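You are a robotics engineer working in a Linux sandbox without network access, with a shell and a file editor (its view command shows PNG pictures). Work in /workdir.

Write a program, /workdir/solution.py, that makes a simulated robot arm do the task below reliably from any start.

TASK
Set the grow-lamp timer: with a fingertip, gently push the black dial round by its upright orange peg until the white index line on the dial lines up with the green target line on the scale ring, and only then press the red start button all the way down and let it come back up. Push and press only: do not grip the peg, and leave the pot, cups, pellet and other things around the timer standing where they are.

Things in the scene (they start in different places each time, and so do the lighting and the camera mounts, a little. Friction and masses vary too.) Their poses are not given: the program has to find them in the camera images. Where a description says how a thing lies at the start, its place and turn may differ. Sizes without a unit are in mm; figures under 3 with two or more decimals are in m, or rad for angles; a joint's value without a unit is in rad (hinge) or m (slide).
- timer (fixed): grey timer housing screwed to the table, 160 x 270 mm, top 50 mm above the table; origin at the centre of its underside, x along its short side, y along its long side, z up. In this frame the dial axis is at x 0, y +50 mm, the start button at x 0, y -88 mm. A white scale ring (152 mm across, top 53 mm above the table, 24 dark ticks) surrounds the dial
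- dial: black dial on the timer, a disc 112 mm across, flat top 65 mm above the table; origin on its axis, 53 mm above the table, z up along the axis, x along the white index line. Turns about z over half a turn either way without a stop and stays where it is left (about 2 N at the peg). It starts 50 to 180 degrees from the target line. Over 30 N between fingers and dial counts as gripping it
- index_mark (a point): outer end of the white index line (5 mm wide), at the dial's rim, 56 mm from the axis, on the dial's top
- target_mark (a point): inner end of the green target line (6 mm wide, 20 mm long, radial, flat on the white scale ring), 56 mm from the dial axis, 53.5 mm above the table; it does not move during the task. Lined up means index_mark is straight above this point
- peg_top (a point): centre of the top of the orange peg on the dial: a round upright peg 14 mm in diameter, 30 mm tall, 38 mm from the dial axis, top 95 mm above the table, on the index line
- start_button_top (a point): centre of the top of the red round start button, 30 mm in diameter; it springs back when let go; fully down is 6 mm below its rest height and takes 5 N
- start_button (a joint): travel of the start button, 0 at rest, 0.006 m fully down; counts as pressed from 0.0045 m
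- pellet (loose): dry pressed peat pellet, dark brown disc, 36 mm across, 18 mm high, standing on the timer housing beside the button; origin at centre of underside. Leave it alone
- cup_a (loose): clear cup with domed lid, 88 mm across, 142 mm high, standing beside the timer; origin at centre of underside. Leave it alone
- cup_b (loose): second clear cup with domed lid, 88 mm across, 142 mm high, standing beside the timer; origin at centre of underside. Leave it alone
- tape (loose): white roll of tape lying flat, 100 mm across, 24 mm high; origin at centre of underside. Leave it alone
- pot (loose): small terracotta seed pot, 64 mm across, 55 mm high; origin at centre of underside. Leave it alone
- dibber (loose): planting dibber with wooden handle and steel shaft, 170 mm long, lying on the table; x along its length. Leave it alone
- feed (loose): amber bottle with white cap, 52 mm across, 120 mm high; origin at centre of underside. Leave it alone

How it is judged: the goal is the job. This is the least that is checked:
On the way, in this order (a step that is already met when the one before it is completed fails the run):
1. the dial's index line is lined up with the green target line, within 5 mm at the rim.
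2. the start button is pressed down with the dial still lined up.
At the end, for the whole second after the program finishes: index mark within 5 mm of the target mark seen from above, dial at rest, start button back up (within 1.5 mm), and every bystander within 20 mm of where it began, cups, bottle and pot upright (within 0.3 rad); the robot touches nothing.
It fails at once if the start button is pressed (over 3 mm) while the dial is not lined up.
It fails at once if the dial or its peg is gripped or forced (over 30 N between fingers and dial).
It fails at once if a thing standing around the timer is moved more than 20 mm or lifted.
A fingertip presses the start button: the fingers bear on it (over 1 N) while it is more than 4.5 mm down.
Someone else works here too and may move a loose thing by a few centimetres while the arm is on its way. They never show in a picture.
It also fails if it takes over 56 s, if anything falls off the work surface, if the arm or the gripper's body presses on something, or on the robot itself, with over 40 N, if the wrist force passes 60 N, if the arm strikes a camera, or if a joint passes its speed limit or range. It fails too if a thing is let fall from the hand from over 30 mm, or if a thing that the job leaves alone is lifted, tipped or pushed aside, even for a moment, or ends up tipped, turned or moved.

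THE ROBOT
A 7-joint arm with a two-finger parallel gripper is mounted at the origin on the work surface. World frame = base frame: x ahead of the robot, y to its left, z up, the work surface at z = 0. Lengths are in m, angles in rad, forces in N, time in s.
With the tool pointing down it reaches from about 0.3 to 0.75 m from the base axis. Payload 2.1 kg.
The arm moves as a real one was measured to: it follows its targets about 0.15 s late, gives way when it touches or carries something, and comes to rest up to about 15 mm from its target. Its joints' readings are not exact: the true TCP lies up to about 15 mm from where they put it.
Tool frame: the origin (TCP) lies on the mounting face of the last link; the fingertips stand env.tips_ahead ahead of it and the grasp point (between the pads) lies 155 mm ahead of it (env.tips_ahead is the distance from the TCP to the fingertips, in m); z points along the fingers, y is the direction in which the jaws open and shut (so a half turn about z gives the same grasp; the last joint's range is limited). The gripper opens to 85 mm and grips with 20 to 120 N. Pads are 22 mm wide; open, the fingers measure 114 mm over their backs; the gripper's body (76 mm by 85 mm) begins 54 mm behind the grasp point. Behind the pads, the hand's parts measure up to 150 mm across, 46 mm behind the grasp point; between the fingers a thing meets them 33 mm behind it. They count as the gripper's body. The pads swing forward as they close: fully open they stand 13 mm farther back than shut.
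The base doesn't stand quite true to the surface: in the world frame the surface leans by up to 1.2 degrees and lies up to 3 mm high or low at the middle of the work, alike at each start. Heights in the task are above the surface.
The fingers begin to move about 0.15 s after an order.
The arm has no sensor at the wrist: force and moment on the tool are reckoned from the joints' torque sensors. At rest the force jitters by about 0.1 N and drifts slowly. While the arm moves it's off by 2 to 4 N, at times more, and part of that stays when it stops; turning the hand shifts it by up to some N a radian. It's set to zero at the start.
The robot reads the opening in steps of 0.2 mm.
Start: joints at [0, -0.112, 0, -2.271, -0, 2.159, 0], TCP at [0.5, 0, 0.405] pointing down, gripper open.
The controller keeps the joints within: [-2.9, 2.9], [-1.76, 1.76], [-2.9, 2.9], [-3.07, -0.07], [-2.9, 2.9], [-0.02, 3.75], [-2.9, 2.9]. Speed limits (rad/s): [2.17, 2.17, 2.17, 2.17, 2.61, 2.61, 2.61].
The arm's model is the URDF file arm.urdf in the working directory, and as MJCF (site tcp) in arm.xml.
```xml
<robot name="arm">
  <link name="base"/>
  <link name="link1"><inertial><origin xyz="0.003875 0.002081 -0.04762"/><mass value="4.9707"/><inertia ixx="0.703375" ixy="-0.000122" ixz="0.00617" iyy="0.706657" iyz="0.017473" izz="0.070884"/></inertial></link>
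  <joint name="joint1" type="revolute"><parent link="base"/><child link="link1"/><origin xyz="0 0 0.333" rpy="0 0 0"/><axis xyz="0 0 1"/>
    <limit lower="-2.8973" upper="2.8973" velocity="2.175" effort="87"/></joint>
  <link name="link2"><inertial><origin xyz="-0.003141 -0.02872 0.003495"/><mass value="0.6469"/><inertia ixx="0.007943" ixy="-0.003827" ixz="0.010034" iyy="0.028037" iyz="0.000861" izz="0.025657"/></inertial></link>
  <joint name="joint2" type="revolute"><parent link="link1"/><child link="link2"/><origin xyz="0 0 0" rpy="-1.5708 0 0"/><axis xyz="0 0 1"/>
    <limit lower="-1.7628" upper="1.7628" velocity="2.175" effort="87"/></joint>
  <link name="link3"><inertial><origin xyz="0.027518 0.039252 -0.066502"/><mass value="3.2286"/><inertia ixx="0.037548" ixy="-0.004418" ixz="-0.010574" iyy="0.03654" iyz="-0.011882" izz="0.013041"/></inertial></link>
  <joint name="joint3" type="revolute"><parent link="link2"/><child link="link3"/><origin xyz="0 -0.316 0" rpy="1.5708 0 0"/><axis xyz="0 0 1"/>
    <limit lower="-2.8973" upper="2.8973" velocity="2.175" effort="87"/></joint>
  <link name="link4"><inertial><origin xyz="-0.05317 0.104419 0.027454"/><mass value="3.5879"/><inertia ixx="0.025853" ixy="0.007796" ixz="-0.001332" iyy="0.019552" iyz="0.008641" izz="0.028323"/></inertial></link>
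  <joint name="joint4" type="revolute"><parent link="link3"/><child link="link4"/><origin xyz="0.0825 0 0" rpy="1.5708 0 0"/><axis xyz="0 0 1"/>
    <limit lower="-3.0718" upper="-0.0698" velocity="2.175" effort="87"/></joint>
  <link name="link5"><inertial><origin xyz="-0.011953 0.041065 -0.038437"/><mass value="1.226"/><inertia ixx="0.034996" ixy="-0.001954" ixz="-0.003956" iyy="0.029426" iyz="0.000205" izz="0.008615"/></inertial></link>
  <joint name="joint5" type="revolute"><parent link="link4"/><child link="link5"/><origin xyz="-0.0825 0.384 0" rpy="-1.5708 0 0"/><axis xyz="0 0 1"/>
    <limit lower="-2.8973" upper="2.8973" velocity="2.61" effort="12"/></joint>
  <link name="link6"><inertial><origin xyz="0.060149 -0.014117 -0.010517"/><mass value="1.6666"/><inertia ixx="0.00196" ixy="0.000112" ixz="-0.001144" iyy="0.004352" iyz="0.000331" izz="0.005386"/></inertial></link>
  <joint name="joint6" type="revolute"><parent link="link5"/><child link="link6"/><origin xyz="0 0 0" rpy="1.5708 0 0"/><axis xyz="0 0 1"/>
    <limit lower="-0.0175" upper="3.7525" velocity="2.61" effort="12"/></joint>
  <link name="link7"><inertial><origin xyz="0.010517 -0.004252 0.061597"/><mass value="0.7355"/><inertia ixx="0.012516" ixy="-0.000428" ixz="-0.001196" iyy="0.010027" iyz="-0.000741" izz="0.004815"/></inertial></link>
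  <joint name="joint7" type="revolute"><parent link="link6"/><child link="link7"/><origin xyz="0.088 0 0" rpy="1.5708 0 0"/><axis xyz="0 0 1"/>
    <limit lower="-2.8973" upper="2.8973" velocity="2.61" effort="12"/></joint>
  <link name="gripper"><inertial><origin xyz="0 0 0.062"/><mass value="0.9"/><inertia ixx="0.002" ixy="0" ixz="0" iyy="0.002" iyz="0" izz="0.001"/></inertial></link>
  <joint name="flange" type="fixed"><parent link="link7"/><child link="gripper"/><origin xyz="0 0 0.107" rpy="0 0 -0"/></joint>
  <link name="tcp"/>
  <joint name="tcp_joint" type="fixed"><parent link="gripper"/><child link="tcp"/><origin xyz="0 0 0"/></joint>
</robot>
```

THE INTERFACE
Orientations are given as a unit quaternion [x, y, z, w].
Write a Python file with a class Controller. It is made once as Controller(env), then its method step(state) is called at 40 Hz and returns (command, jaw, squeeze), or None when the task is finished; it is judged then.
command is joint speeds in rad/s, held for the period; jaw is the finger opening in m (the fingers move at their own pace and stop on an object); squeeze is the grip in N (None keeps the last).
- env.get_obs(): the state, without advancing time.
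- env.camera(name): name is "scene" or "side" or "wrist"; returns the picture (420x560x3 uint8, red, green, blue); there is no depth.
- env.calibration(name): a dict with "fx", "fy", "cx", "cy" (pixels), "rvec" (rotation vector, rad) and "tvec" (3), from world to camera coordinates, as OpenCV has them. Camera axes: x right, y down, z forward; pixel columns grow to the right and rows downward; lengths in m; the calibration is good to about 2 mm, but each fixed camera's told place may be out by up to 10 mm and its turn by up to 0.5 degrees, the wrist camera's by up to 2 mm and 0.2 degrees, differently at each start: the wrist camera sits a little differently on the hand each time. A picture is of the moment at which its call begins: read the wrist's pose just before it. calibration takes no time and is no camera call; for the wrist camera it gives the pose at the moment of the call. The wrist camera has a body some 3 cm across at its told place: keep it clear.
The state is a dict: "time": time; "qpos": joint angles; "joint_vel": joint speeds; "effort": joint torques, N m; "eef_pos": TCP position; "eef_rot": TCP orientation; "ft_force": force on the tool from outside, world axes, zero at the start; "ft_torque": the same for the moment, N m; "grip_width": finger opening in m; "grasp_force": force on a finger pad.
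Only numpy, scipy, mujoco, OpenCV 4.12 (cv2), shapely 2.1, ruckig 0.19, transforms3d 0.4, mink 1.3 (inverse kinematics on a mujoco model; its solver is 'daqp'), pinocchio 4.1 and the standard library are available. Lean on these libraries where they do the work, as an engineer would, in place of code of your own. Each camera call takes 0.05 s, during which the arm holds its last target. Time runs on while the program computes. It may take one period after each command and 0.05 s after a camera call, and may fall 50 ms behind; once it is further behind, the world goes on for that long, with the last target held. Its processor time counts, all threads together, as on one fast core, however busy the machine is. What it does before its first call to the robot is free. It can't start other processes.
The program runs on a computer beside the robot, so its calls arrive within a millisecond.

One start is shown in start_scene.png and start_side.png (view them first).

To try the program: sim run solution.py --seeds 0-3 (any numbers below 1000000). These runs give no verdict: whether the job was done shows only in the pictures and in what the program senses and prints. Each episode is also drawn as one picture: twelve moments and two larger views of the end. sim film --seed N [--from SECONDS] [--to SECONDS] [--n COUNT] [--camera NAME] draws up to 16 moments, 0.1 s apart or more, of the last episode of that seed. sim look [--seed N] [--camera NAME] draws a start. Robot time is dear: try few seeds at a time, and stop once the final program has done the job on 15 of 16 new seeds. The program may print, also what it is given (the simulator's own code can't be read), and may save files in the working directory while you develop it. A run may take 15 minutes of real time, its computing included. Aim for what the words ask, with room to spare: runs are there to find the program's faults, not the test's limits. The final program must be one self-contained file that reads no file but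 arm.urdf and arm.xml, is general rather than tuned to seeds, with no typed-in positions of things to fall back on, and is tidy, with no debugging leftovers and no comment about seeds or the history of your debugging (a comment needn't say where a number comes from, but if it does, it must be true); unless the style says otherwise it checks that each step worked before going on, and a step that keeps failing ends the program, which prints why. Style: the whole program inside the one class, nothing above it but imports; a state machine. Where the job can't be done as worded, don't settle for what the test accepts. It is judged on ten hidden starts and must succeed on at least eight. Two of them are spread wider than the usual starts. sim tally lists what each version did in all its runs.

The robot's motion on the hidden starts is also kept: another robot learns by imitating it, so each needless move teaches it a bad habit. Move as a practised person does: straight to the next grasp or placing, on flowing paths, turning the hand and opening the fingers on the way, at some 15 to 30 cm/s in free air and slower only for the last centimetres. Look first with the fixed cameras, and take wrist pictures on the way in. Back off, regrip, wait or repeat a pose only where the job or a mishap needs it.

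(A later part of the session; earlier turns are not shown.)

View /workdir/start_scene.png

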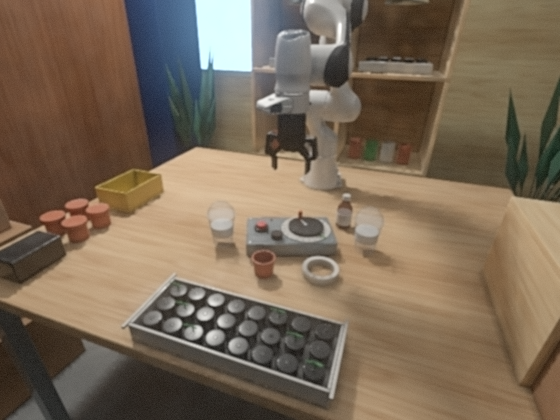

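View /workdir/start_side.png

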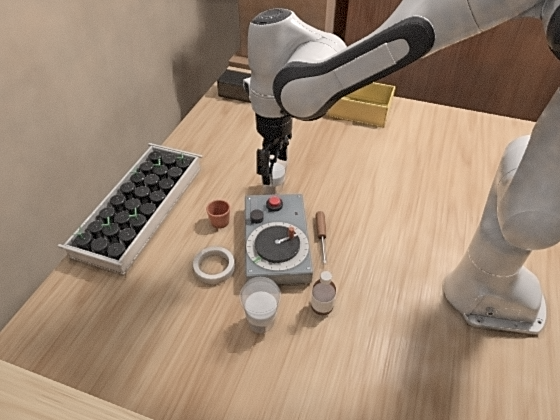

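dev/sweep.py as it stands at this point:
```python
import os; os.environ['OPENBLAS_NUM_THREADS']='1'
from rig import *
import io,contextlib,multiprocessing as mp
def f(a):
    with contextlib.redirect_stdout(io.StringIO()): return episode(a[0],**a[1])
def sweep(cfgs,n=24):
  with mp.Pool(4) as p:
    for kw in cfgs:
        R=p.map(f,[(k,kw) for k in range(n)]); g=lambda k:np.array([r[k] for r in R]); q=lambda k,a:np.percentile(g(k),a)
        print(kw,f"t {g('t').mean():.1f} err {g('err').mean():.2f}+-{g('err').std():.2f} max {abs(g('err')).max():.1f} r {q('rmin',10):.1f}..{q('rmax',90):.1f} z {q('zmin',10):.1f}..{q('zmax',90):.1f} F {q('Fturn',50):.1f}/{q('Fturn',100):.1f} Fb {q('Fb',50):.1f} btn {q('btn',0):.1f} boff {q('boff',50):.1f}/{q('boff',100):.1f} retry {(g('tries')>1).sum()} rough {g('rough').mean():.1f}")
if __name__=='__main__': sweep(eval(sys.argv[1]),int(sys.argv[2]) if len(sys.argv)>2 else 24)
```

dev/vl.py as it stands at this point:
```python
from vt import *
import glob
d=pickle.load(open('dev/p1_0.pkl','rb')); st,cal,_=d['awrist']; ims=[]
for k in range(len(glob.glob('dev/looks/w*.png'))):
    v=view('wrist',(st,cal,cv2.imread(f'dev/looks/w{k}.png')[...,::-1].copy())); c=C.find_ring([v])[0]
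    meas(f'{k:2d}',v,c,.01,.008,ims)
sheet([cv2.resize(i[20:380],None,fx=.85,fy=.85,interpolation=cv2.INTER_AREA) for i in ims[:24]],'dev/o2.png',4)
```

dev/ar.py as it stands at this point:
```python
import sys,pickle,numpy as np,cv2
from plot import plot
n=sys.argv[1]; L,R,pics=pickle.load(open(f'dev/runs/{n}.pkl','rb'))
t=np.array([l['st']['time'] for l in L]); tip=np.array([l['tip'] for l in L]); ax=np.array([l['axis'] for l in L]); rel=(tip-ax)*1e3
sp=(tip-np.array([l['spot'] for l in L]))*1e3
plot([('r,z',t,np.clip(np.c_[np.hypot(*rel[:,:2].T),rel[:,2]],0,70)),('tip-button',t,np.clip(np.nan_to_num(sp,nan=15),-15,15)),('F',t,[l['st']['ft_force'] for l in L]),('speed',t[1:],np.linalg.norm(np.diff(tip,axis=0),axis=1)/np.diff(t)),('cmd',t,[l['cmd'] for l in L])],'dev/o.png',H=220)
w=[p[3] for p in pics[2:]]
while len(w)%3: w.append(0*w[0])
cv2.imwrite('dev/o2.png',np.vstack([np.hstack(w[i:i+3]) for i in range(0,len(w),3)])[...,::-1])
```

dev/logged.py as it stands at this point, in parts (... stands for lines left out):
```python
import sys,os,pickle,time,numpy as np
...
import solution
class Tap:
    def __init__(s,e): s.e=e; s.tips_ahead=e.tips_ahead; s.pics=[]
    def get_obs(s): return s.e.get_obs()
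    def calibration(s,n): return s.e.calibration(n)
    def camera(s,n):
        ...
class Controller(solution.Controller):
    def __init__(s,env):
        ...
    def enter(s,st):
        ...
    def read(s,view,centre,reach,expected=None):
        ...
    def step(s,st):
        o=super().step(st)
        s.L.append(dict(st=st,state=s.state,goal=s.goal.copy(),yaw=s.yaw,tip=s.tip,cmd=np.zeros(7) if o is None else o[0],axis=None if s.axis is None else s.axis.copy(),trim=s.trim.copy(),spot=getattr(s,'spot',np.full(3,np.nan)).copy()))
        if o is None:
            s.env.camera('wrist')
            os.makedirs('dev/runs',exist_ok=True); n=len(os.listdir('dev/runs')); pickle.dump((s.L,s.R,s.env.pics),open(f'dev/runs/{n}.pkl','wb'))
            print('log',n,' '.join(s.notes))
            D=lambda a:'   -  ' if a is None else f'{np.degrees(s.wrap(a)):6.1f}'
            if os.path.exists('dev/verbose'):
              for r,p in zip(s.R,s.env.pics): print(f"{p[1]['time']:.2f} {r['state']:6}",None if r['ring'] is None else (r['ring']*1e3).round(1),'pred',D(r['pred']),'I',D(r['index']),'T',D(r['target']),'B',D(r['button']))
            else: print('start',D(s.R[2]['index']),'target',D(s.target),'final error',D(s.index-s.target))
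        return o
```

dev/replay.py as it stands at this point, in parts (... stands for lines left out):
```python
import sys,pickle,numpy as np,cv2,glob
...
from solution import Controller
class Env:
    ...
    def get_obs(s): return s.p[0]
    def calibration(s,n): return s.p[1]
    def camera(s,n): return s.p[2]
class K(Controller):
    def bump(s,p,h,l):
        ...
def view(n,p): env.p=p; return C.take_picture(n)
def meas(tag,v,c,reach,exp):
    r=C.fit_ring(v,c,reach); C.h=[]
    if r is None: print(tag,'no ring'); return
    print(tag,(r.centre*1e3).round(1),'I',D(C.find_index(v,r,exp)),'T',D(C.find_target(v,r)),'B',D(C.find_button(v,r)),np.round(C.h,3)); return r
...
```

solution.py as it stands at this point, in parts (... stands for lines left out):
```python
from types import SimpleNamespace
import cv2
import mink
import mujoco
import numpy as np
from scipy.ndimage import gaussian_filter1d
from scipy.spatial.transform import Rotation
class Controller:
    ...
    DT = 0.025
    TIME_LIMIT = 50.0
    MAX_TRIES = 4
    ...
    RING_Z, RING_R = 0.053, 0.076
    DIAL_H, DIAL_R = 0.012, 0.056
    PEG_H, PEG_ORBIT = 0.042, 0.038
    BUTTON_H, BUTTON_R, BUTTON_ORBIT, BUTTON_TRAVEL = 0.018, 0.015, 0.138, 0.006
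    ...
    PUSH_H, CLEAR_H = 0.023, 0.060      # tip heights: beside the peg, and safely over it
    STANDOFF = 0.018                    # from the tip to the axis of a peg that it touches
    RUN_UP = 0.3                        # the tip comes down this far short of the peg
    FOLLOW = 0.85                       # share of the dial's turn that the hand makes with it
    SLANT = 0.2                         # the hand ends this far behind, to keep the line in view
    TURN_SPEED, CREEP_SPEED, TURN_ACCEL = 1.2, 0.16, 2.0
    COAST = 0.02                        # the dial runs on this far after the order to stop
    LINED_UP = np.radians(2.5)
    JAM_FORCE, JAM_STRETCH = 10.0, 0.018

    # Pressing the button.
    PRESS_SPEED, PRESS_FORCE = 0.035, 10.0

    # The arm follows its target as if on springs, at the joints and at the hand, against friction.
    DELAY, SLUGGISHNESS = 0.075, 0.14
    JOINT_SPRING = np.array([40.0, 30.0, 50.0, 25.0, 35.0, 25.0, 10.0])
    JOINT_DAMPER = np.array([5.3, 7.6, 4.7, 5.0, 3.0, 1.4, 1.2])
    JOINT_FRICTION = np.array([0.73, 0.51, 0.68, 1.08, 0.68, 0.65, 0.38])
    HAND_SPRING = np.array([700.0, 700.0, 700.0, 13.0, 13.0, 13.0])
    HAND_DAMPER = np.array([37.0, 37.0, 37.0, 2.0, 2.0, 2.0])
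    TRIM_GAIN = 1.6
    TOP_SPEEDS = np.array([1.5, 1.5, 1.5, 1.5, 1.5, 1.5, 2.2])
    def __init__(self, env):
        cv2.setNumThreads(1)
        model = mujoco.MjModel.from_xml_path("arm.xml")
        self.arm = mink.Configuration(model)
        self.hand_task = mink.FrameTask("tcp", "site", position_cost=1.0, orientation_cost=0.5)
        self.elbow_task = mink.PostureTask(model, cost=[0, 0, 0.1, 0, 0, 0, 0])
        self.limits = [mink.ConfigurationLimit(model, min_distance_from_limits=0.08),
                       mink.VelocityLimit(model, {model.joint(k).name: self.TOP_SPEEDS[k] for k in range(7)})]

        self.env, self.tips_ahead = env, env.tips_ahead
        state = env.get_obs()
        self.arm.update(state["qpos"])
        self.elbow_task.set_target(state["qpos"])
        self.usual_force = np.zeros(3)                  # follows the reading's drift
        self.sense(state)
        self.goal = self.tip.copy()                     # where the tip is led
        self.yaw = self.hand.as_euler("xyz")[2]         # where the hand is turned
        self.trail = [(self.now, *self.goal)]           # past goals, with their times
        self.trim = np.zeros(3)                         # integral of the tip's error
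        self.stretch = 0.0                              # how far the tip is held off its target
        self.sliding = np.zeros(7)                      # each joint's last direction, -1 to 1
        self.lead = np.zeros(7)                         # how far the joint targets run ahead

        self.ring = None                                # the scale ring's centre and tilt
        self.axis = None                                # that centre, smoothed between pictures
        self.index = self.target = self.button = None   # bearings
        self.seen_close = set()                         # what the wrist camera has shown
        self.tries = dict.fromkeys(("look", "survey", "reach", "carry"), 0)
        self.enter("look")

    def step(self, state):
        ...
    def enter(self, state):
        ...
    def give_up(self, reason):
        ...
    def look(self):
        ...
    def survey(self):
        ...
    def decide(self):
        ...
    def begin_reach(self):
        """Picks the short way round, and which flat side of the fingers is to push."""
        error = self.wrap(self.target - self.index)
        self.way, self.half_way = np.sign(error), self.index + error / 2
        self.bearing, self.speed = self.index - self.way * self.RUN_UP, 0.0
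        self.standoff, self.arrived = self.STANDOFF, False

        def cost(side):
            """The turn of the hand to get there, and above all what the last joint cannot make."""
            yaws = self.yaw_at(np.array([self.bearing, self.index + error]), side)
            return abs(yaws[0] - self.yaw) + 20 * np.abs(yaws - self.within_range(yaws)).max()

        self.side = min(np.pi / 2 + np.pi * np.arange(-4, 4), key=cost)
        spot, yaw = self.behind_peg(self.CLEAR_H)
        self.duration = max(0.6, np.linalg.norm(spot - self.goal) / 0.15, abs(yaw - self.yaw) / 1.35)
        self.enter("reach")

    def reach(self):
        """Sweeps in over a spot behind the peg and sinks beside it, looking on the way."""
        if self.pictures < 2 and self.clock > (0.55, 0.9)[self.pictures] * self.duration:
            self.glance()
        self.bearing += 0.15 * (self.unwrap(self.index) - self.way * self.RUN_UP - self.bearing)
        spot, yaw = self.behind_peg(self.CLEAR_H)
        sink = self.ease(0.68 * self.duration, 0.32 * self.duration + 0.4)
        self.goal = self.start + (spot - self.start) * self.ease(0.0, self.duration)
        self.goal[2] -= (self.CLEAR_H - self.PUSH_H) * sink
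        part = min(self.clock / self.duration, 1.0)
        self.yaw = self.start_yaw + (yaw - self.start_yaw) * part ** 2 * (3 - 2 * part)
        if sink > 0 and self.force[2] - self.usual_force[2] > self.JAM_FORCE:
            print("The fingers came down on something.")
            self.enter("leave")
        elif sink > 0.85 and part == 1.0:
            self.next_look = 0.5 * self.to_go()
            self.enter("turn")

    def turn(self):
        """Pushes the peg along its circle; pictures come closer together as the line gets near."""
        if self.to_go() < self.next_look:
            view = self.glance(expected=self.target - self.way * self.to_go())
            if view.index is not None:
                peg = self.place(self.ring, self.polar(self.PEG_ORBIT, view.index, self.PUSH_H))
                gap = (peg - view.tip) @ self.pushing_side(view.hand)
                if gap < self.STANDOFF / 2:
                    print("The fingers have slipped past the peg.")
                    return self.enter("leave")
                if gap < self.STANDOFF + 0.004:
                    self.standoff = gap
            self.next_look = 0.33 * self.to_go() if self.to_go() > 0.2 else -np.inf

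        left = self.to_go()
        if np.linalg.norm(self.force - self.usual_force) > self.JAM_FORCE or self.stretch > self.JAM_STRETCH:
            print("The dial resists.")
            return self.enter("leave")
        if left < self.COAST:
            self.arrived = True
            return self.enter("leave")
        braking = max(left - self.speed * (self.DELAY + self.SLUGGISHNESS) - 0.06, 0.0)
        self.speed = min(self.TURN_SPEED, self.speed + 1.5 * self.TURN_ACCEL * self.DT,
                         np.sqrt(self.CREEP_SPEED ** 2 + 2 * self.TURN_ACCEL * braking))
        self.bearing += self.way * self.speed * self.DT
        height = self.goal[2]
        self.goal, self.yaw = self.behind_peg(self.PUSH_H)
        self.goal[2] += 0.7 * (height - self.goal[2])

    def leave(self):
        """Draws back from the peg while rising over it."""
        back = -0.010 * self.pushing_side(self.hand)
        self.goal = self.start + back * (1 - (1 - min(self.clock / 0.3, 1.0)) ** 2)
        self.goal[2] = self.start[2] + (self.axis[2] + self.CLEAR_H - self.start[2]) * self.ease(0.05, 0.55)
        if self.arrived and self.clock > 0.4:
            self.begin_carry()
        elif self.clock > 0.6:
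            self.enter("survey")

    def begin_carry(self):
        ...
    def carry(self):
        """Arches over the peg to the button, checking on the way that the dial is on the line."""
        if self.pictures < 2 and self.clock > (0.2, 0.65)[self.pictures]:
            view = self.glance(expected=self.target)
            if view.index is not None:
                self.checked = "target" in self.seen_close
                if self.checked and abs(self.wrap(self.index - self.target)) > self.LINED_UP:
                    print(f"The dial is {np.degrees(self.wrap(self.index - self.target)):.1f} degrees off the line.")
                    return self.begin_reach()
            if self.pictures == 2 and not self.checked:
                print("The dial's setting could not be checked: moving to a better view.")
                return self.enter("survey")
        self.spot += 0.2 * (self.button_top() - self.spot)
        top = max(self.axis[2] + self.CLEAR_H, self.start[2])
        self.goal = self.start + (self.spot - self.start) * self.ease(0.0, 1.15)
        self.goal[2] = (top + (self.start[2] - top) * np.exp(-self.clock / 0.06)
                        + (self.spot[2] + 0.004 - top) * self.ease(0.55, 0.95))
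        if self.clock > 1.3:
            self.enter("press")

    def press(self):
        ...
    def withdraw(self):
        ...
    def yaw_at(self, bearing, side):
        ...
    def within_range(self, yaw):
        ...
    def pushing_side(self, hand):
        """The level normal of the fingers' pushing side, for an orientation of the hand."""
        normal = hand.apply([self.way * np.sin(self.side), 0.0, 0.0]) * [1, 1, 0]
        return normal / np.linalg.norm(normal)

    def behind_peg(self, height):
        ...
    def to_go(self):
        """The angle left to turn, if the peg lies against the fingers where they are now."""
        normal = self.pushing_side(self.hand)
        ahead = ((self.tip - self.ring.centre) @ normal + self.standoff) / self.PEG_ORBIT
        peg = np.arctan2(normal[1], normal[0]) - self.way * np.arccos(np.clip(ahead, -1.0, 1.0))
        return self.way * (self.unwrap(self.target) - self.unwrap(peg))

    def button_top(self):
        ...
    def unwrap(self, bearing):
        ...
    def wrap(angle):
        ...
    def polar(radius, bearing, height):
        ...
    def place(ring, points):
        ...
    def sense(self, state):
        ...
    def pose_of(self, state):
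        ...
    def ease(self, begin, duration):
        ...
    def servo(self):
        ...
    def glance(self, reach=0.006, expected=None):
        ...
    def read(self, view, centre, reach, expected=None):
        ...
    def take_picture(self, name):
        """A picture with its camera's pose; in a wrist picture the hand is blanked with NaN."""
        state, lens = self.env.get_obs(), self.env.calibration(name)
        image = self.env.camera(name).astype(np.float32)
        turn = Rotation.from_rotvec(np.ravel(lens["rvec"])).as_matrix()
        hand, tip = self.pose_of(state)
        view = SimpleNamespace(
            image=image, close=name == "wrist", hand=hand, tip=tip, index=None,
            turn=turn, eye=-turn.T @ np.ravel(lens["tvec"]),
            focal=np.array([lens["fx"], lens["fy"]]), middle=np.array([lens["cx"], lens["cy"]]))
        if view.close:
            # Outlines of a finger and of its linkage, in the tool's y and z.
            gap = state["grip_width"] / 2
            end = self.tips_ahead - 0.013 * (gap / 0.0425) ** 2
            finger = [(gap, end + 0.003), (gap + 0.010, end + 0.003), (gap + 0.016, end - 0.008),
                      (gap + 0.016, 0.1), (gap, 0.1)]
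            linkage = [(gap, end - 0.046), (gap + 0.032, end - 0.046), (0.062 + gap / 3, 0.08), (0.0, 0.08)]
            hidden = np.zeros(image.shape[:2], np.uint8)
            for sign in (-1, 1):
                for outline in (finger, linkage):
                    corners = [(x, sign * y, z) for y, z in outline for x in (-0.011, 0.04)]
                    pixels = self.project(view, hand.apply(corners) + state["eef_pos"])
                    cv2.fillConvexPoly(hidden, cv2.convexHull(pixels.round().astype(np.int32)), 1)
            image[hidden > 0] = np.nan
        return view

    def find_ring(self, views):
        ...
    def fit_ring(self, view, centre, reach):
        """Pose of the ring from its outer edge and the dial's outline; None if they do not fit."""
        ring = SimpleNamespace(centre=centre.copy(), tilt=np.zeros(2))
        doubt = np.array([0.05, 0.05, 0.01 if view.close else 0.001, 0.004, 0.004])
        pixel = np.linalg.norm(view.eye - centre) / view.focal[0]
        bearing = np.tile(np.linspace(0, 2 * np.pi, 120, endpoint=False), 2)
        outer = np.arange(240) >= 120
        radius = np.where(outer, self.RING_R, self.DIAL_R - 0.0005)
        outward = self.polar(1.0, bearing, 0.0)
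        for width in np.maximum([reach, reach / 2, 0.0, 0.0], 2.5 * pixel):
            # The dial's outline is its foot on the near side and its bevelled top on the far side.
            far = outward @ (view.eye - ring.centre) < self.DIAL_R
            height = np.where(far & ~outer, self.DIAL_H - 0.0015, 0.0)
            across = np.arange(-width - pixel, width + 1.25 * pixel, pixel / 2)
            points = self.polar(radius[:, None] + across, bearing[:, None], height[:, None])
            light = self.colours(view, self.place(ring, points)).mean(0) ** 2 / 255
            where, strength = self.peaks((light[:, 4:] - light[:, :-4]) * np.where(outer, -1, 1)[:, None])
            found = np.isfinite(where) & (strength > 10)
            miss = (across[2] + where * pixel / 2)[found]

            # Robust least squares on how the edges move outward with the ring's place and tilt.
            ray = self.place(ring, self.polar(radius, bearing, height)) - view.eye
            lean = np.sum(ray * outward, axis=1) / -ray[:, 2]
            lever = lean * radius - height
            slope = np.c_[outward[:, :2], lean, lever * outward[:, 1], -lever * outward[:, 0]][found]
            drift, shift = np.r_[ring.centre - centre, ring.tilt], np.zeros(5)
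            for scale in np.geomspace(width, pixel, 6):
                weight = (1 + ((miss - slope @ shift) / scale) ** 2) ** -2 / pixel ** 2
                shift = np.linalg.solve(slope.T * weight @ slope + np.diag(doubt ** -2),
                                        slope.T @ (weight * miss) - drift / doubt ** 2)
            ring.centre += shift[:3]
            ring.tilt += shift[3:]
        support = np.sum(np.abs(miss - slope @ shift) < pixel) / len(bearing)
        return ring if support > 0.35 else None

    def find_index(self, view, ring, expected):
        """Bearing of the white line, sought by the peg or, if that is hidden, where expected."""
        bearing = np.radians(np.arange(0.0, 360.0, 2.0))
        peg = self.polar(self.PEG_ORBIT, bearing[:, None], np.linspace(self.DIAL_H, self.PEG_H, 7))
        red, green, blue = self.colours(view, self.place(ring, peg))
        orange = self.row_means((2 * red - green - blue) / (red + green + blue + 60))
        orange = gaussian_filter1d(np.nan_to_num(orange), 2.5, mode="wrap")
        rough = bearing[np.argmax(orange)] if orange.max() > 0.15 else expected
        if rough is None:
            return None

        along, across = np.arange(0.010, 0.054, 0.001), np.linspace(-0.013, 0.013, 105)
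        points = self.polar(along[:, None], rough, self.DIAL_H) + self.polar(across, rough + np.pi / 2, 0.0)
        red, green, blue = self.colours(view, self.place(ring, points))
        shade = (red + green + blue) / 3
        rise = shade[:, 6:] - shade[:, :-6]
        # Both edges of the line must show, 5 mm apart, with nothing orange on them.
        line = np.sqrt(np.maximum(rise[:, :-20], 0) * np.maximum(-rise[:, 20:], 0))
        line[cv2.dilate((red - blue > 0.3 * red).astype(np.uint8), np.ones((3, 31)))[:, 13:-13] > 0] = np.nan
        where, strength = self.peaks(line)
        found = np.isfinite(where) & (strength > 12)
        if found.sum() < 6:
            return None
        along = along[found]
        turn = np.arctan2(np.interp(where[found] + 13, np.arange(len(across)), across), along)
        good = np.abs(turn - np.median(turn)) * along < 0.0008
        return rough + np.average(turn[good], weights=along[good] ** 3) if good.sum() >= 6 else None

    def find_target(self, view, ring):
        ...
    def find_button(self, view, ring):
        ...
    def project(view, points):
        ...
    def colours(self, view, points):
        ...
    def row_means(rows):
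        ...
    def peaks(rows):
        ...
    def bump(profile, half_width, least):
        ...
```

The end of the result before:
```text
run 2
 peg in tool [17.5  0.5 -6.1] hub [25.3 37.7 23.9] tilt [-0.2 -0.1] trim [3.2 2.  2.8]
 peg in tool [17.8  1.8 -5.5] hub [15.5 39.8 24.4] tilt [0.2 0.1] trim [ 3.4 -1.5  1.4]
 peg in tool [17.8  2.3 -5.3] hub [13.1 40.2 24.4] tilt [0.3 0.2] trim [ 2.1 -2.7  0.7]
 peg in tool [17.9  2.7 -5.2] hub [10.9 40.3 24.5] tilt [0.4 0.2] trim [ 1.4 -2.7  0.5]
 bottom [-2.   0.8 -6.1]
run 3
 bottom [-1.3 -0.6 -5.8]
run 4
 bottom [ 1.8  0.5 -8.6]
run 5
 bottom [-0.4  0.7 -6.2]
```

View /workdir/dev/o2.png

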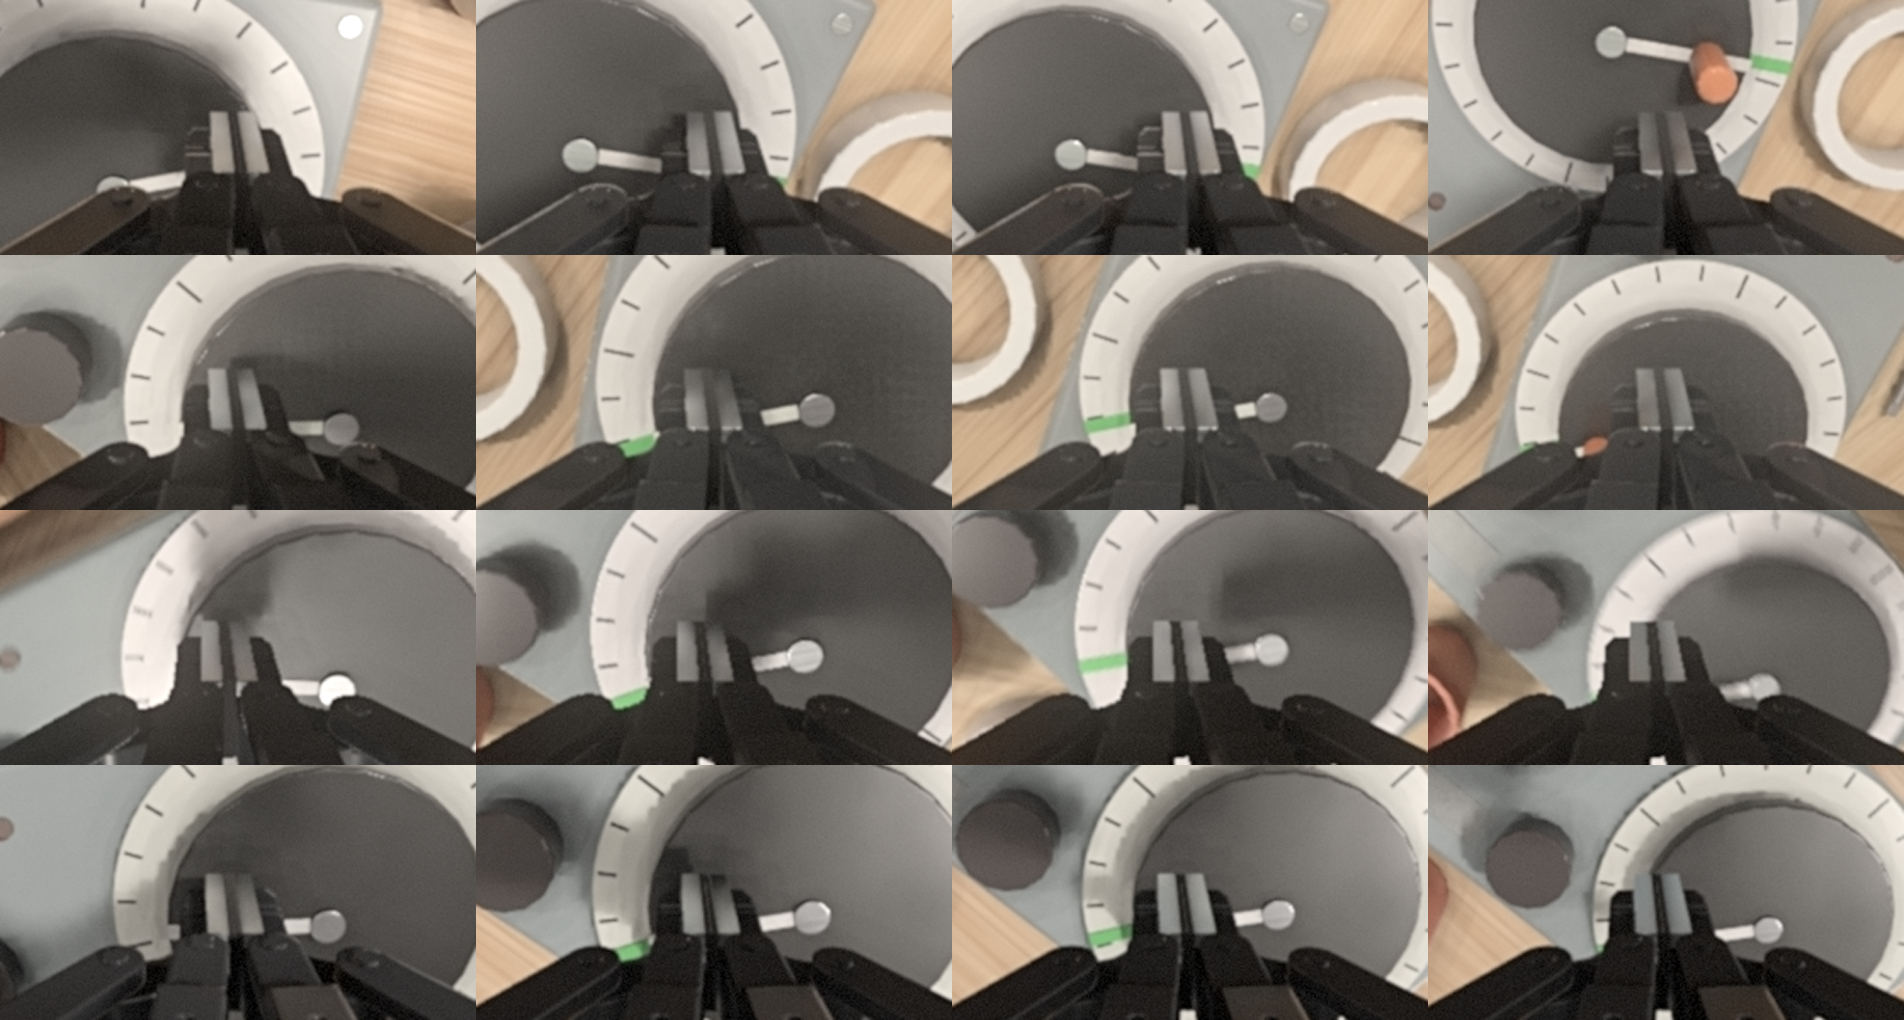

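```bash
cd /workdir && cat > dev/exp.py <<'E'
import sys,re,pickle,numpy as np
src=open('solution.py').read()
def make(**k):
    s=src.replace('0.001, 0.004, 0.004]',f"0.001, {k['tilt']}, {k['tilt']}]")
    s=s.replace("(gap + 0.016, end - 0.008),\n                      (gap + 0.016, 0.1)","(gap + 0.012, end - 0.008),\n                      (gap + 0.012, 0.1)").replace("np.arange(0.010, 0.054, 0.001)","np.arange(0.009, 0.054, 0.0007)")
    s=s.replace("        return rough + np.av","        self.dbg=along[good].max(),np.polyfit(along[good],(turn*along)[good],1)[0]+rough\n        return rough + np.av")
    g={}; exec(s,g); return g['Controller']
class Env:
    tips_ahead=.1734
    def get_obs(s): return s.p[0]
    def calibration(s,n): return s.p[1]
    def camera(s,n): return s.p[2]
env=Env(); env.p=pickle.load(open('dev/p1_0.pkl','rb'))['awrist']
Cs=[make(tilt=t)(env) for t in (.004,.05)]
D=lambda a:'   -   ' if a is None else f'{np.degrees(Cs[0].wrap(a)):7.1f}'
for n in range(6):
    L,R,pics=pickle.load(open(f'dev/runs/{n}.pkl','rb')); print('run',n)
    for r,p in list(zip(R,pics))[2:]+[(dict(R[-1],state='end'),pics[-1])]:
        o=f"{r['state']:6}"
        for C in Cs:
            env.p=p[1:]; v=C.take_picture('wrist'); g=C.fit_ring(v,r['prior'],.008)
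            if g is None: o+=' none'; continue
            i=C.find_index(v,g,r['pred']); gap=np.nan
            if i is not None and r['state']=='turn': gap=abs(v.hand.inv().apply(C.place(g,C.polar(.038,i,.023))-v.tip)[0])*1e3
            o+=' | %6.1f %6.1f %4.1f'%tuple(g.centre*1e3)+' t %5.1f %5.1f'%tuple(np.degrees(g.tilt))+f" I{D(i)} T{D(C.find_target(v,g))} gap {gap:4.1f}"
        if i is not None and g is not None: o+=f' r{C.dbg[0]*1e3:.0f} slope{D(C.dbg[1])}'
        print(o)
E
python dev/exp.py
```

```text
run 0
look   |  555.3    7.8 57.4 t  -0.0  -0.0 I  154.4 T   -0.6 gap  nan |  555.3    7.8 57.2 t  -0.2  -0.2 I  154.4 T   -0.7 gap  nan r54 slope  154.8
reach  |  554.8    8.3 57.2 t  -0.0  -0.0 I  154.4 T   -    gap  nan |  554.8    8.3 57.0 t  -0.1  -0.3 I  154.3 T   -    gap  nan r54 slope  154.6
reach  |  553.3    9.6 57.2 t  -0.0  -0.1 I   -    T   -0.6 gap  nan |  553.3    9.7 57.0 t  -0.4  -0.5 I   -    T   -0.7 gap  nan
turn   |  555.7   11.2 57.3 t   0.0  -0.1 I  106.8 T   -    gap 18.1 |  555.7   11.2 57.2 t   0.2  -0.5 I  106.6 T   -    gap 18.1 r24 slope  106.5
turn   |  557.2    8.1 56.6 t   0.1  -0.2 I   41.8 T   -    gap 18.1 |  557.2    8.1 56.9 t   0.1  -0.8 I   42.2 T   -    gap 17.7 r28 slope   41.5
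turn   |  556.6    6.6 56.1 t   0.0  -0.2 I   14.4 T   -    gap 18.3 |  556.5    6.6 56.4 t  -0.1  -0.7 I   14.9 T   -    gap 17.9 r28 slope   14.7
turn   |  556.2    6.2 55.9 t   0.0  -0.2 I    4.2 T   -0.8 gap 18.5 |  556.2    6.3 56.2 t  -0.1  -0.7 I    4.8 T   -0.4 gap 18.0 r29 slope    4.6
survey |  556.0    5.5 56.1 t   0.1  -0.2 I   -0.0 T   -0.7 gap  nan |  555.9    5.5 56.3 t   0.3  -0.6 I    0.3 T   -0.5 gap  nan r54 slope   -0.1
carry  |  554.5    5.4 56.0 t   0.0  -0.0 I    0.3 T   -0.7 gap  nan |  554.5    5.4 56.0 t   0.2  -0.2 I    0.4 T   -0.7 gap  nan r54 slope    0.1
end    |  550.4    8.5 55.1 t  -0.0   0.1 I    0.4 T   -0.7 gap  nan |  550.3    8.6 55.9 t  -0.4   0.8 I   -0.4 T   -0.8 gap  nan r29 slope    0.2
run 1
look   |  532.0   41.8 56.9 t  -0.0  -0.0 I -145.4 T   55.4 gap  nan |  531.9   41.8 56.9 t  -0.2  -0.0 I -145.3 T   55.4 gap  nan r54 slope -144.9
reach  |  532.3   42.6 56.4 t  -0.1  -0.1 I -145.3 T   -    gap  nan |  532.3   42.6 56.5 t  -0.2  -0.2 I -145.2 T   -    gap  nan r54 slope -144.8
reach  |  531.8   44.8 56.1 t  -0.0  -0.1 I   -    T   55.5 gap  nan |  531.8   44.7 56.1 t  -0.3  -0.7 I   -    T   55.5 gap  nan
turn   |  532.9   46.9 57.1 t   0.1  -0.1 I  167.0 T   -    gap 17.4 |  532.9   47.0 56.9 t   0.2  -0.4 I  166.5 T   -    gap 17.7 r23 slope  167.4
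turn   |  534.2   46.2 57.2 t   0.0  -0.1 I   95.7 T   -    gap 17.7 |  534.2   46.1 57.2 t   0.2  -0.6 I   95.4 T   -    gap 17.7 r25 slope   94.9
turn   |  534.2   45.3 56.8 t   0.0  -0.1 I   69.8 T   -    gap 17.8 |  534.2   45.3 56.9 t   0.2  -0.7 I   69.9 T   -    gap 17.5 r26 slope   70.0
turn   |  534.2   45.0 56.7 t   0.1  -0.2 I   60.5 T   55.5 gap 17.8 |  534.1   44.9 56.9 t   0.2  -0.7 I   60.7 T   55.8 gap 17.5 r28 slope   60.4
carry  |  533.7   43.8 56.7 t   0.1  -0.1 I   54.8 T   55.5 gap  nan |  533.7   43.8 56.8 t   0.2  -0.4 I   54.8 T   55.6 gap  nan r48 slope   54.5
end    |  526.8   39.8 54.7 t  -0.0   0.0 I   54.6 T   54.8 gap  nan none
run 2
look   |  478.1  225.1 56.1 t  -0.1  -0.1 I -164.7 T   16.1 gap  nan |  478.0  224.9 56.4 t  -0.4  -0.4 I -164.8 T   15.9 gap  nan r54 slope -164.4
reach  |  479.2  227.0 56.2 t  -0.0  -0.1 I -164.7 T   -    gap  nan |  479.3  225.0 59.5 t  -0.7  -1.2 I -164.6 T   -    gap  nan r54 slope -164.7
reach  |  483.1  228.7 58.9 t   0.0  -0.1 I   -    T   16.3 gap  nan |  483.1  228.8 58.6 t  -0.1  -0.5 I   -    T   16.2 gap  nan
turn   |  485.8  233.0 59.0 t   0.1  -0.1 I  120.4 T   -    gap 17.5 |  485.9  232.9 59.1 t   0.7  -0.6 I  120.3 T   -    gap 17.3 r23 slope  118.8
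turn   |  488.1  231.4 58.4 t   0.3  -0.2 I   54.5 T   -    gap 17.7 |  488.0  231.3 58.9 t   0.9  -1.0 I   55.5 T   -    gap 16.8 r25 slope   55.4
turn   |  488.5  230.4 58.1 t   0.3  -0.3 I   29.6 T   -    gap 17.9 |  488.4  230.3 58.5 t   0.7  -1.0 I   30.8 T   -    gap 17.0 r26 slope   30.1
turn   |  488.5  230.0 57.9 t   0.3  -0.3 I   20.7 T   -    gap 17.8 |  488.4  230.0 58.4 t   0.6  -1.0 I   21.9 T   -    gap 17.0 r26 slope   21.5
carry  |  489.2  230.0 58.0 t   0.3  -0.2 I   16.0 T   -    gap  nan |  489.1  230.0 58.6 t   0.7  -1.0 I   17.5 T   -    gap  nan r24 slope   17.0
carry  |  487.8  229.6 58.1 t   0.1  -0.3 I   16.8 T   15.9 gap  nan |  487.6  229.6 58.1 t   0.4  -0.9 I   17.1 T   16.2 gap  nan r54 slope   17.2
end    |  483.0  228.0 57.6 t  -0.0  -0.0 I   17.4 T   16.2 gap  nan |  483.0  227.9 57.5 t  -0.1  -0.2 I   17.3 T   16.2 gap  nan r31 slope   17.4
run 3
look   |  498.1  -73.6 57.0 t  -0.0  -0.1 I  -99.3 T   58.3 gap  nan |  498.1  -73.6 56.8 t  -0.1  -0.4 I  -98.9 T   58.3 gap  nan r32 slope  -98.9
reach  |  496.9  -72.9 56.7 t   0.0  -0.0 I  -99.4 T   58.4 gap  nan |  496.9  -73.0 56.7 t   0.1  -0.1 I  -99.3 T   58.4 gap  nan r54 slope  -99.2
reach  |  493.9  -71.1 55.4 t  -0.0  -0.0 I  -98.7 T   58.5 gap  nan |  493.9  -71.1 55.3 t  -0.2  -0.5 I  -98.6 T   58.5 gap  nan r54 slope  -99.4
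turn   |  492.0  -73.1 54.5 t  -0.2  -0.3 I  -21.8 T   -    gap 18.5 |  492.0  -73.2 55.3 t  -0.6  -1.0 I  -23.9 T   -    gap 16.9 r17 slope  -25.9
turn   |  493.6  -74.1 54.8 t  -0.0  -0.4 I   35.9 T   -    gap 18.0 |  493.6  -74.2 55.4 t   0.0  -1.0 I   34.2 T   -    gap 17.0 r18 slope   34.2
turn   |  494.1  -74.1 54.9 t   0.0  -0.4 I   51.3 T   -    gap 18.0 |  494.1  -74.1 55.4 t  -0.0  -1.0 I   49.8 T   -    gap 17.1 r18 slope   49.5
carry  |  494.3  -74.9 55.0 t   0.0  -0.3 I   58.0 T   58.4 gap  nan |  494.3  -74.9 55.4 t  -0.1  -1.0 I   56.3 T   58.1 gap  nan r13 slope   56.5
carry  |  492.9  -75.7 54.9 t   0.0  -0.1 I   -    T   -    gap  nan |  493.0  -75.9 54.9 t  -0.3  -1.0 I   -    T   -    gap  nan
survey |  496.1  -73.7 56.4 t  -0.1  -0.2 I   57.1 T   58.3 gap  nan |  495.9  -73.7 56.7 t  -0.5  -1.2 I   56.4 T   58.1 gap  nan r54 slope   56.9
carry  |  496.1  -73.6 56.5 t  -0.1  -0.2 I   57.1 T   58.4 gap  nan |  496.0  -73.5 56.7 t  -0.6  -1.1 I   56.4 T   58.1 gap  nan r54 slope   57.0
carry  |  494.2  -75.6 55.5 t  -0.1  -0.1 I   57.3 T   58.3 gap  nan |  494.1  -75.6 55.9 t  -0.6  -0.9 I   56.6 T   58.1 gap  nan r54 slope   57.0
end    none none
run 4
look   |  576.7  211.4 57.7 t  -0.2  -0.2 I  130.3 T   -    gap  nan |  576.7  212.1 57.2 t  -0.6  -0.9 I  129.6 T   -    gap  nan r54 slope  129.8
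reach  |  580.8  215.4 58.4 t  -0.0  -0.1 I  132.4 T  -62.8 gap  nan |  580.5  215.5 57.3 t   0.5  -4.7 I   -    T  -62.8 gap  nan
reach  |  585.7  218.2 59.1 t  -0.1  -0.2 I   -    T   -    gap  nan |  585.6  218.2 58.9 t  -0.4  -0.6 I  130.4 T   -    gap  nan r54 slope  125.4
turn   |  582.5  217.7 60.3 t  -0.0  -0.3 I -150.7 T   -    gap 16.3 |  582.7  217.7 59.7 t  -0.1  -0.9 I -149.0 T   -    gap 17.4 r15 slope -152.0
turn   |  581.8  214.9 59.2 t   0.0  -0.3 I  -90.2 T   -    gap 17.1 |  581.7  215.0 59.2 t  -0.4  -1.2 I  -89.5 T   -    gap 17.1 r15 slope  -90.2
turn   |  581.8  214.1 58.9 t  -0.0  -0.2 I  -72.2 T   -    gap 17.2 |  581.8  214.2 58.9 t  -0.3  -1.2 I  -71.9 T   -    gap 16.9 r16 slope  -73.5
carry  |  582.1  213.4 60.4 t  -0.0  -0.1 I  -63.9 T  -63.0 gap  nan |  582.1  213.5 60.7 t  -0.1  -1.2 I  -63.9 T  -63.3 gap  nan r15 slope  -64.6
carry  |  580.1  211.6 59.7 t   0.1  -0.1 I  -64.5 T   -    gap  nan |  580.2  211.8 59.2 t   0.7  -1.1 I  -63.0 T   -    gap  nan r16 slope  -57.7
survey |  586.3  209.8 59.2 t  -0.1  -0.2 I  -64.6 T  -63.4 gap  nan |  586.0  210.0 59.0 t  -0.9  -1.6 I  -64.2 T  -63.4 gap  nan r54 slope  -64.4
carry  |  586.1  209.7 58.9 t  -0.1  -0.2 I  -64.7 T  -63.4 gap  nan |  585.8  209.9 58.7 t  -0.9  -1.6 I  -64.2 T  -63.4 gap  nan r54 slope  -64.5
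carry  |  581.9  207.0 60.6 t   0.0  -0.1 I  -62.7 T  -62.3 gap  nan |  581.5  206.8 60.0 t   2.2  -4.5 I  -57.9 T  -61.8 gap  nan r28 slope  -60.1
end    |  578.4  213.9 61.1 t  -0.1  -0.1 I   -    T   -    gap  nan |  577.5  211.4 65.3 t  -1.1  -1.4 I   -    T   -    gap  nan
run 5
look   |  601.1 -134.1 59.1 t   0.0  -0.1 I -154.1 T   -    gap  nan |  601.2 -134.2 59.0 t   0.1  -0.6 I -153.8 T   -    gap  nan r54 slope -153.8
reach  |  600.1 -133.5 58.6 t  -0.0  -0.0 I -153.8 T   -    gap  nan |  600.2 -133.5 59.0 t  -0.1  -0.8 I -153.6 T   -    gap  nan r54 slope -152.7
reach  |  597.8 -133.6 57.2 t  -0.0  -0.0 I   -    T   -    gap  nan |  597.8 -133.6 57.3 t  -0.4  -0.3 I   -    T   -    gap  nan
turn   |  593.7 -135.8 55.5 t  -0.1  -0.1 I  -93.6 T   -    gap 16.0 |  593.7 -135.7 55.7 t  -0.4  -0.3 I  -93.8 T   -    gap 15.7 r54 slope  -93.8
turn   |  593.5 -138.4 55.1 t  -0.2  -0.1 I  -46.0 T   -    gap 17.1 |  593.4 -138.4 55.5 t  -0.6  -0.5 I  -47.1 T   -    gap 16.3 r16 slope  -48.2
turn   |  593.7 -139.0 55.2 t  -0.2  -0.2 I  -34.0 T   -    gap 16.9 |  593.6 -139.0 55.6 t  -0.5  -0.9 I  -35.0 T   -    gap 16.1 r17 slope  -35.9
carry  |  593.6 -139.5 55.2 t  -0.2  -0.2 I  -30.6 T  -27.0 gap  nan |  593.5 -139.5 55.7 t  -0.5  -0.9 I  -31.8 T  -27.5 gap  nan r16 slope  -32.4
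carry  |  592.6 -140.0 54.6 t  -0.2  -0.1 I  -30.7 T   -    gap  nan |  592.6 -140.2 55.5 t  -0.6  -0.8 I  -33.0 T   -    gap  nan r21 slope  -35.1
reach  |  590.8 -138.6 52.6 t  -0.1  -0.1 I   -    T   -    gap  nan |  591.2 -140.6 55.8 t  -0.9  -0.8 I   -    T   -    gap  nan
reach  |  592.4 -139.5 54.7 t  -0.2  -0.1 I   -    T   -    gap  nan |  592.4 -139.8 55.6 t  -0.9  -0.5 I   -    T   -    gap  nan
turn   |  593.6 -139.0 55.1 t  -0.2  -0.2 I  -31.0 T   -    gap 22.3 |  593.5 -139.0 55.7 t  -0.5  -0.8 I  -32.3 T   -    gap 21.2 r16 slope  -36.1
carry  |  593.9 -139.8 55.2 t  -0.2  -0.2 I  -28.1 T  -27.0 gap  nan |  593.8 -139.9 55.7 t  -0.4  -1.0 I  -29.2 T  -27.6 gap  nan r15 slope  -30.4
carry  |  592.9 -140.4 54.8 t  -0.2  -0.1 I  -28.6 T  -26.7 gap  nan |  592.8 -140.5 55.5 t  -0.6  -0.8 I  -30.3 T  -27.3 gap  nan r15 slope  -34.0
survey |  597.5 -142.1 56.8 t   0.1  -0.0 I  -29.6 T  -27.2 gap  nan |  597.5 -142.2 56.7 t   0.4  -0.1 I  -29.4 T  -27.2 gap  nan r54 slope  -29.9
carry  |  597.5 -142.0 56.7 t   0.0  -0.0 I  -29.7 T  -27.2 gap  nan |  597.5 -142.1 56.7 t   0.3  -0.3 I  -29.4 T  -27.2 gap  nan r54 slope  -29.9
carry  |  595.4 -142.5 55.8 t  -0.0  -0.1 I  -29.5 T  -27.1 gap  nan |  595.3 -142.5 55.8 t  -0.2  -0.3 I  -29.5 T  -27.2 gap  nan r54 slope  -29.9
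end    |  589.1 -139.9 52.0 t  -0.1  -0.1 I   -    T   -    gap  nan |  590.2 -143.9 57.4 t  -0.9  -1.2 I   -    T   -    gap  nan
```

```bash
cd /workdir && python - <<'E'
s=open('solution.py').read()
def rep(a,b):
    global s
    assert s.count(a)==1,a
    s=s.replace(a,b)
rep("""(gap + 0.010, end + 0.003), (gap + 0.016, end - 0.008),
                      (gap + 0.016, 0.1)""","""(gap + 0.010, end + 0.003), (gap + 0.012, end - 0.008),
                      (gap + 0.012, 0.1)""")
rep("np.arange(0.010, 0.054, 0.001)","np.arange(0.009, 0.054, 0.0007)")
rep("""        ring = SimpleNamespace(centre=centre.copy(), tilt=np.zeros(2))
        doubt = np.array([0.05, 0.05, 0.01 if view.close else 0.001, 0.004, 0.004])
""","""        tilt = self.ring.tilt if "ring" in self.seen_close else np.zeros(2)
        ring = SimpleNamespace(centre=centre.copy(), tilt=tilt.copy())
        doubt = np.array([0.05, 0.05, 0.01 if view.close else 0.001, 0.007, 0.007])
""")
rep("np.r_[ring.centre - centre, ring.tilt]","np.r_[ring.centre - centre, ring.tilt - tilt]")
rep("""        self.standoff, self.arrived = self.STANDOFF, False
""","""        self.first_index, self.arrived = self.index, False
""")
rep("""        spot, yaw = self.behind_peg(self.CLEAR_H)
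        self.duration""","""        self.face = self.way * np.sin(self.side)        # 1 for the tool's +x side, -1 for the other
        spot, yaw = self.behind_peg(self.CLEAR_H)
        self.duration""")
rep("hand.apply([self.way * np.sin(self.side), 0.0, 0.0])","hand.apply([self.face, 0.0, 0.0])")
rep("""                if gap < self.STANDOFF + 0.004:
                    self.standoff = gap
            self.next_look = 0.33 * self.to_go() if self.to_go() > 0.2 else -np.inf
""","""                moved = self.way * self.wrap(view.index - self.first_index) > np.radians(1.5)
                if moved and gap < self.STANDOFF + 0.005:
                    self.finger_shift += 0.7 * (self.face * (gap - self.STANDOFF) - self.finger_shift)
            self.next_look = 0.33 * self.to_go() if self.to_go() > 0.13 else -np.inf
""")
rep("""        ahead = ((self.tip - self.ring.centre) @ normal + self.standoff) / self.PEG_ORBIT
""","""        standoff = self.STANDOFF + self.face * self.finger_shift
        ahead = ((self.tip - self.ring.centre) @ normal + standoff) / self.PEG_ORBIT
""")
rep("""        self.tries = dict""","""        self.finger_shift = 0.0                         # fingers' offset along tool x, as pictures imply
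        self.tries = dict""")
rep("""        \"\"\"Draws back from the peg while rising over it.\"\"\"
        back = -0.010 * self.pushing_side(self.hand)
""","""        \"\"\"Draws back from the peg, and a little outward off the line, while rising over it.\"\"\"
        back = self.polar(0.005, self.bearing, 0.0) - 0.011 * self.pushing_side(self.hand)
""")
rep("""            if view.index is not None:
                self.checked = "target" in self.seen_close
                if self.checked and abs(self.wrap(self.index - self.target)) > self.LINED_UP:
                    print(f"The dial is {np.degrees(self.wrap(self.index - self.target)):.1f} degrees off the line.")
                    return self.begin_reach()
""","""            if view.index is not None and "target" in self.seen_close:
                # The later picture may be blurred by the speed, so it takes more to overrule the first.
                error = self.wrap(self.index - self.target)
                if abs(error) > self.LINED_UP * (1.4 if self.checked else 1.0):
                    print(f"The dial is {np.degrees(error):.1f} degrees off the line.")
                    return self.begin_reach()
                self.checked = True
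""")
rep("LINED_UP = np.radians(2.5)","LINED_UP = np.radians(2.8)")
rep("(0.2, 0.65)[self.pictures]","(0.2, 0.7)[self.pictures]")
open('solution.py','w').write(s)
s=open('dev/replay.py').read()
s=s.replace("    print(tag,(r.centre*1e3).round(1),","    if v.close and tag[0]!='w': C.ring=r; C.seen_close.add('ring')\n    print(tag,(r.centre*1e3).round(1),np.degrees(r.tilt).round(1),").replace("print('run',n)","print('run',n); C.seen_close.clear()")
open('dev/replay.py','w').write(s)
E
python dev/sweep.py "[{}]" 48; python dev/replay.py 2 3 4 5 | grep -v "^0.0"; python dev/replay.py looks | awk '{print}' | grep -c "no ring"
```

```text
{} t 8.0 err 0.22+-0.59 max 1.5 r 39.0..48.0 z 19.5..26.8 F 3.6/6.7 Fb 14.5 btn 6.0 boff 2.6/5.4 retry 0 rough 16.1
run 2
0.10 look   [478.  225.   56.2] [-0.2 -0.2] I  -164.8 T    16.0 B   -80.5 [0.148 0.15 ]
1.00 reach  [479.2 226.4  57.2] [-0.3 -0.4] I  -164.7 T    -    B    -    [0.003 0.001]
1.57 reach  [483.1 228.7  58.7] [-0.2 -0.5] I    -    T    16.3 B   -80.6 [0.164 0.189]
3.77 turn   [485.8 232.9  58.9] [ 0.2 -0.4] I   120.1 T    -    B    -    [0.    0.001]
4.70 turn   [488.  231.4  58.7] [ 0.6 -0.7] I    55.0 T    -    B    -    [0 0]
5.15 turn   [488.4 230.3  58.5] [ 0.7 -0.9] I    30.7 T    -    B    -    [0 0]
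5.35 turn   [488.4 230.   58.4] [ 0.6 -1. ] I    21.9 T    -    B    -    [0 0]
6.17 carry  [489.1 230.   58.6] [ 0.7 -1. ] I    17.5 T    -    B    -    [0.024 0.   ]
6.65 carry  [487.6 229.5  58.2] [ 0.5 -1. ] I    17.2 T    16.2 B    -    [0.205 0.   ]
end [482.9 227.9  57.1] [ 0.3 -0.8] I    17.7 T    16.1 B   -80.4 [0.206 0.209]
run 3
0.10 look   [498.1 -73.6  57. ] [-0.1 -0.1] I   -99.2 T    58.3 B   -65.7 [0.124 0.137]
0.75 reach  [496.9 -73.   56.6] [ 0.  -0.1] I   -99.3 T    58.4 B   -65.9 [0.142 0.113]
1.18 reach  [493.9 -71.1  55.3] [-0.  -0.2] I   -98.6 T    58.5 B    -    [0.182 0.   ]
3.25 turn   [492.  -73.1  54.9] [-0.4 -0.7] I   -22.9 T    -    B   -65.3 [0.    0.112]
4.17 turn   [493.6 -74.1  55.2] [-0.2 -0.9] I    34.6 T    -    B    -    [0.    0.035]
4.45 turn   [494.1 -74.1  55.3] [-0.1 -1. ] I    49.9 T    -    B    -    [0.    0.038]
5.50 carry  [494.3 -74.9  55.4] [-0.1 -1. ] I    56.3 T    58.1 B   -64.0 [0.209 0.211]
5.97 carry  [493.  -75.9  55. ] [-0.1 -1. ] I    -    T    -    B   -64.1 [0.    0.203]
7.35 survey [495.9 -73.7  56.6] [-0.3 -1.1] I    56.5 T    58.1 B    -    [0.161 0.   ]
7.62 carry  [496.  -73.6  56.6] [-0.4 -1.1] I    56.5 T    58.2 B    -    [0.163 0.   ]
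8.10 carry  [494.1 -75.6  55.9] [-0.5 -1. ] I    56.4 T    58.1 B   -64.7 [0.153 0.18 ]
end no ring
run 4
0.10 look   [576.7 211.6  57.5] [-0.3 -0.4] I   130.1 T    -    B  -121.6 [0.   0.17]
1.23 reach  [580.7 215.4  58.4] [-0.3 -0.7] I    -    T   -62.9 B  -122.8 [0.148 0.146]
1.98 reach  [585.5 218.2  58.9] [-0.4 -0.7] I   130.4 T    -    B    -    [0.001 0.   ]
4.12 turn   [582.7 217.7  59.9] [-0.2 -0.8] I  -149.3 T    -    B    -    [0 0]
5.03 turn   [581.8 215.   59.2] [-0.3 -1. ] I   -89.6 T    -    B  -122.4 [0.    0.106]
5.35 turn   [581.8 214.2  58.9] [-0.3 -1.1] I   -71.9 T    -    B  -122.2 [0.    0.136]
6.80 carry  [582.  213.5  60.7] [-0.2 -1.1] I   -64.1 T   -63.4 B  -122.1 [0.191 0.154]
7.28 carry  [580.1 211.7  59.9] [ 0.2 -1.2] I   -64.3 T    -    B  -122.0 [0.    0.151]
8.65 survey [586.1 209.8  59. ] [-0.2 -1.4] I   -64.1 T   -63.3 B    -    [0.161 0.028]
8.93 carry  [585.8 209.8  58.7] [-0.4 -1.5] I   -64.2 T   -63.4 B    -    [0.161 0.028]
9.40 carry  [581.7 207.1  60.5] [-0.2 -1.7] I   -62.1 T   -62.4 B  -121.7 [0.099 0.165]
end [578.3 213.4  62.8] [-0.4 -1.6] I    -    T    -    B  -121.5 [0.    0.062]
run 5
0.10 look   [ 601.1 -134.1   59.1] [ 0.  -0.2] I  -154.0 T    -    B   -84.9 [0.001 0.202]
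0.80 reach  [ 600.1 -133.4   58.8] [ 0.  -0.2] I  -153.8 T    -    B    -    [0 0]
1.27 reach  [ 597.8 -133.6   57.1] [-0.  -0.2] I    -    T    -    B    -    [0 0]
3.10 turn   [ 593.7 -135.7   55.6] [-0.2 -0.2] I   -93.7 T    -    B   -85.4 [0.    0.079]
3.90 turn   [ 593.4 -138.4   55.4] [-0.5 -0.4] I   -46.8 T    -    B   -84.4 [0.    0.221]
4.12 turn   [ 593.6 -139.    55.5] [-0.5 -0.6] I   -34.9 T    -    B   -84.2 [0.    0.225]
4.95 carry  [ 593.5 -139.6   55.6] [-0.5 -0.7] I   -31.7 T   -27.5 B   -84.2 [0.217 0.222]
5.42 carry  [ 592.6 -140.2   55.5] [-0.6 -0.8] I   -32.9 T    -    B   -84.3 [0.001 0.219]
5.83 reach  [ 591.2 -140.2   55.3] [-0.7 -0.8] I    -    T    -    B   -84.3 [0.    0.234]
6.08 reach  [ 592.4 -139.8   55.6] [-0.8 -0.7] I    -    T    -    B   -84.5 [0.   0.22]
7.05 turn   [ 593.5 -139.1   55.7] [-0.6 -0.7] I   -32.5 T    -    B   -84.3 [0.    0.224]
8.40 carry  [ 593.8 -139.9   55.7] [-0.5 -0.8] I   -29.3 T   -27.5 B   -84.1 [0.216 0.225]
8.88 carry  [ 592.8 -140.5   55.5] [-0.6 -0.8] I   -30.2 T   -27.4 B   -84.1 [0.189 0.221]
10.25 survey [ 597.4 -142.1   56.8] [-0.3 -0.6] I   -29.6 T   -27.3 B    -    [0.189 0.054]
10.53 carry  [ 597.4 -142.    56.7] [-0.1 -0.5] I   -29.6 T   -27.2 B    -    [0.188 0.053]
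11.00 carry  [ 595.3 -142.5   55.8] [-0.1 -0.4] I   -29.5 T   -27.2 B   -84.2 [0.18 0.22]
end [ 589.5 -141.5   54.2] [-0.3 -0.6] I    -    T    -    B    -    [0.    0.039]
0
```

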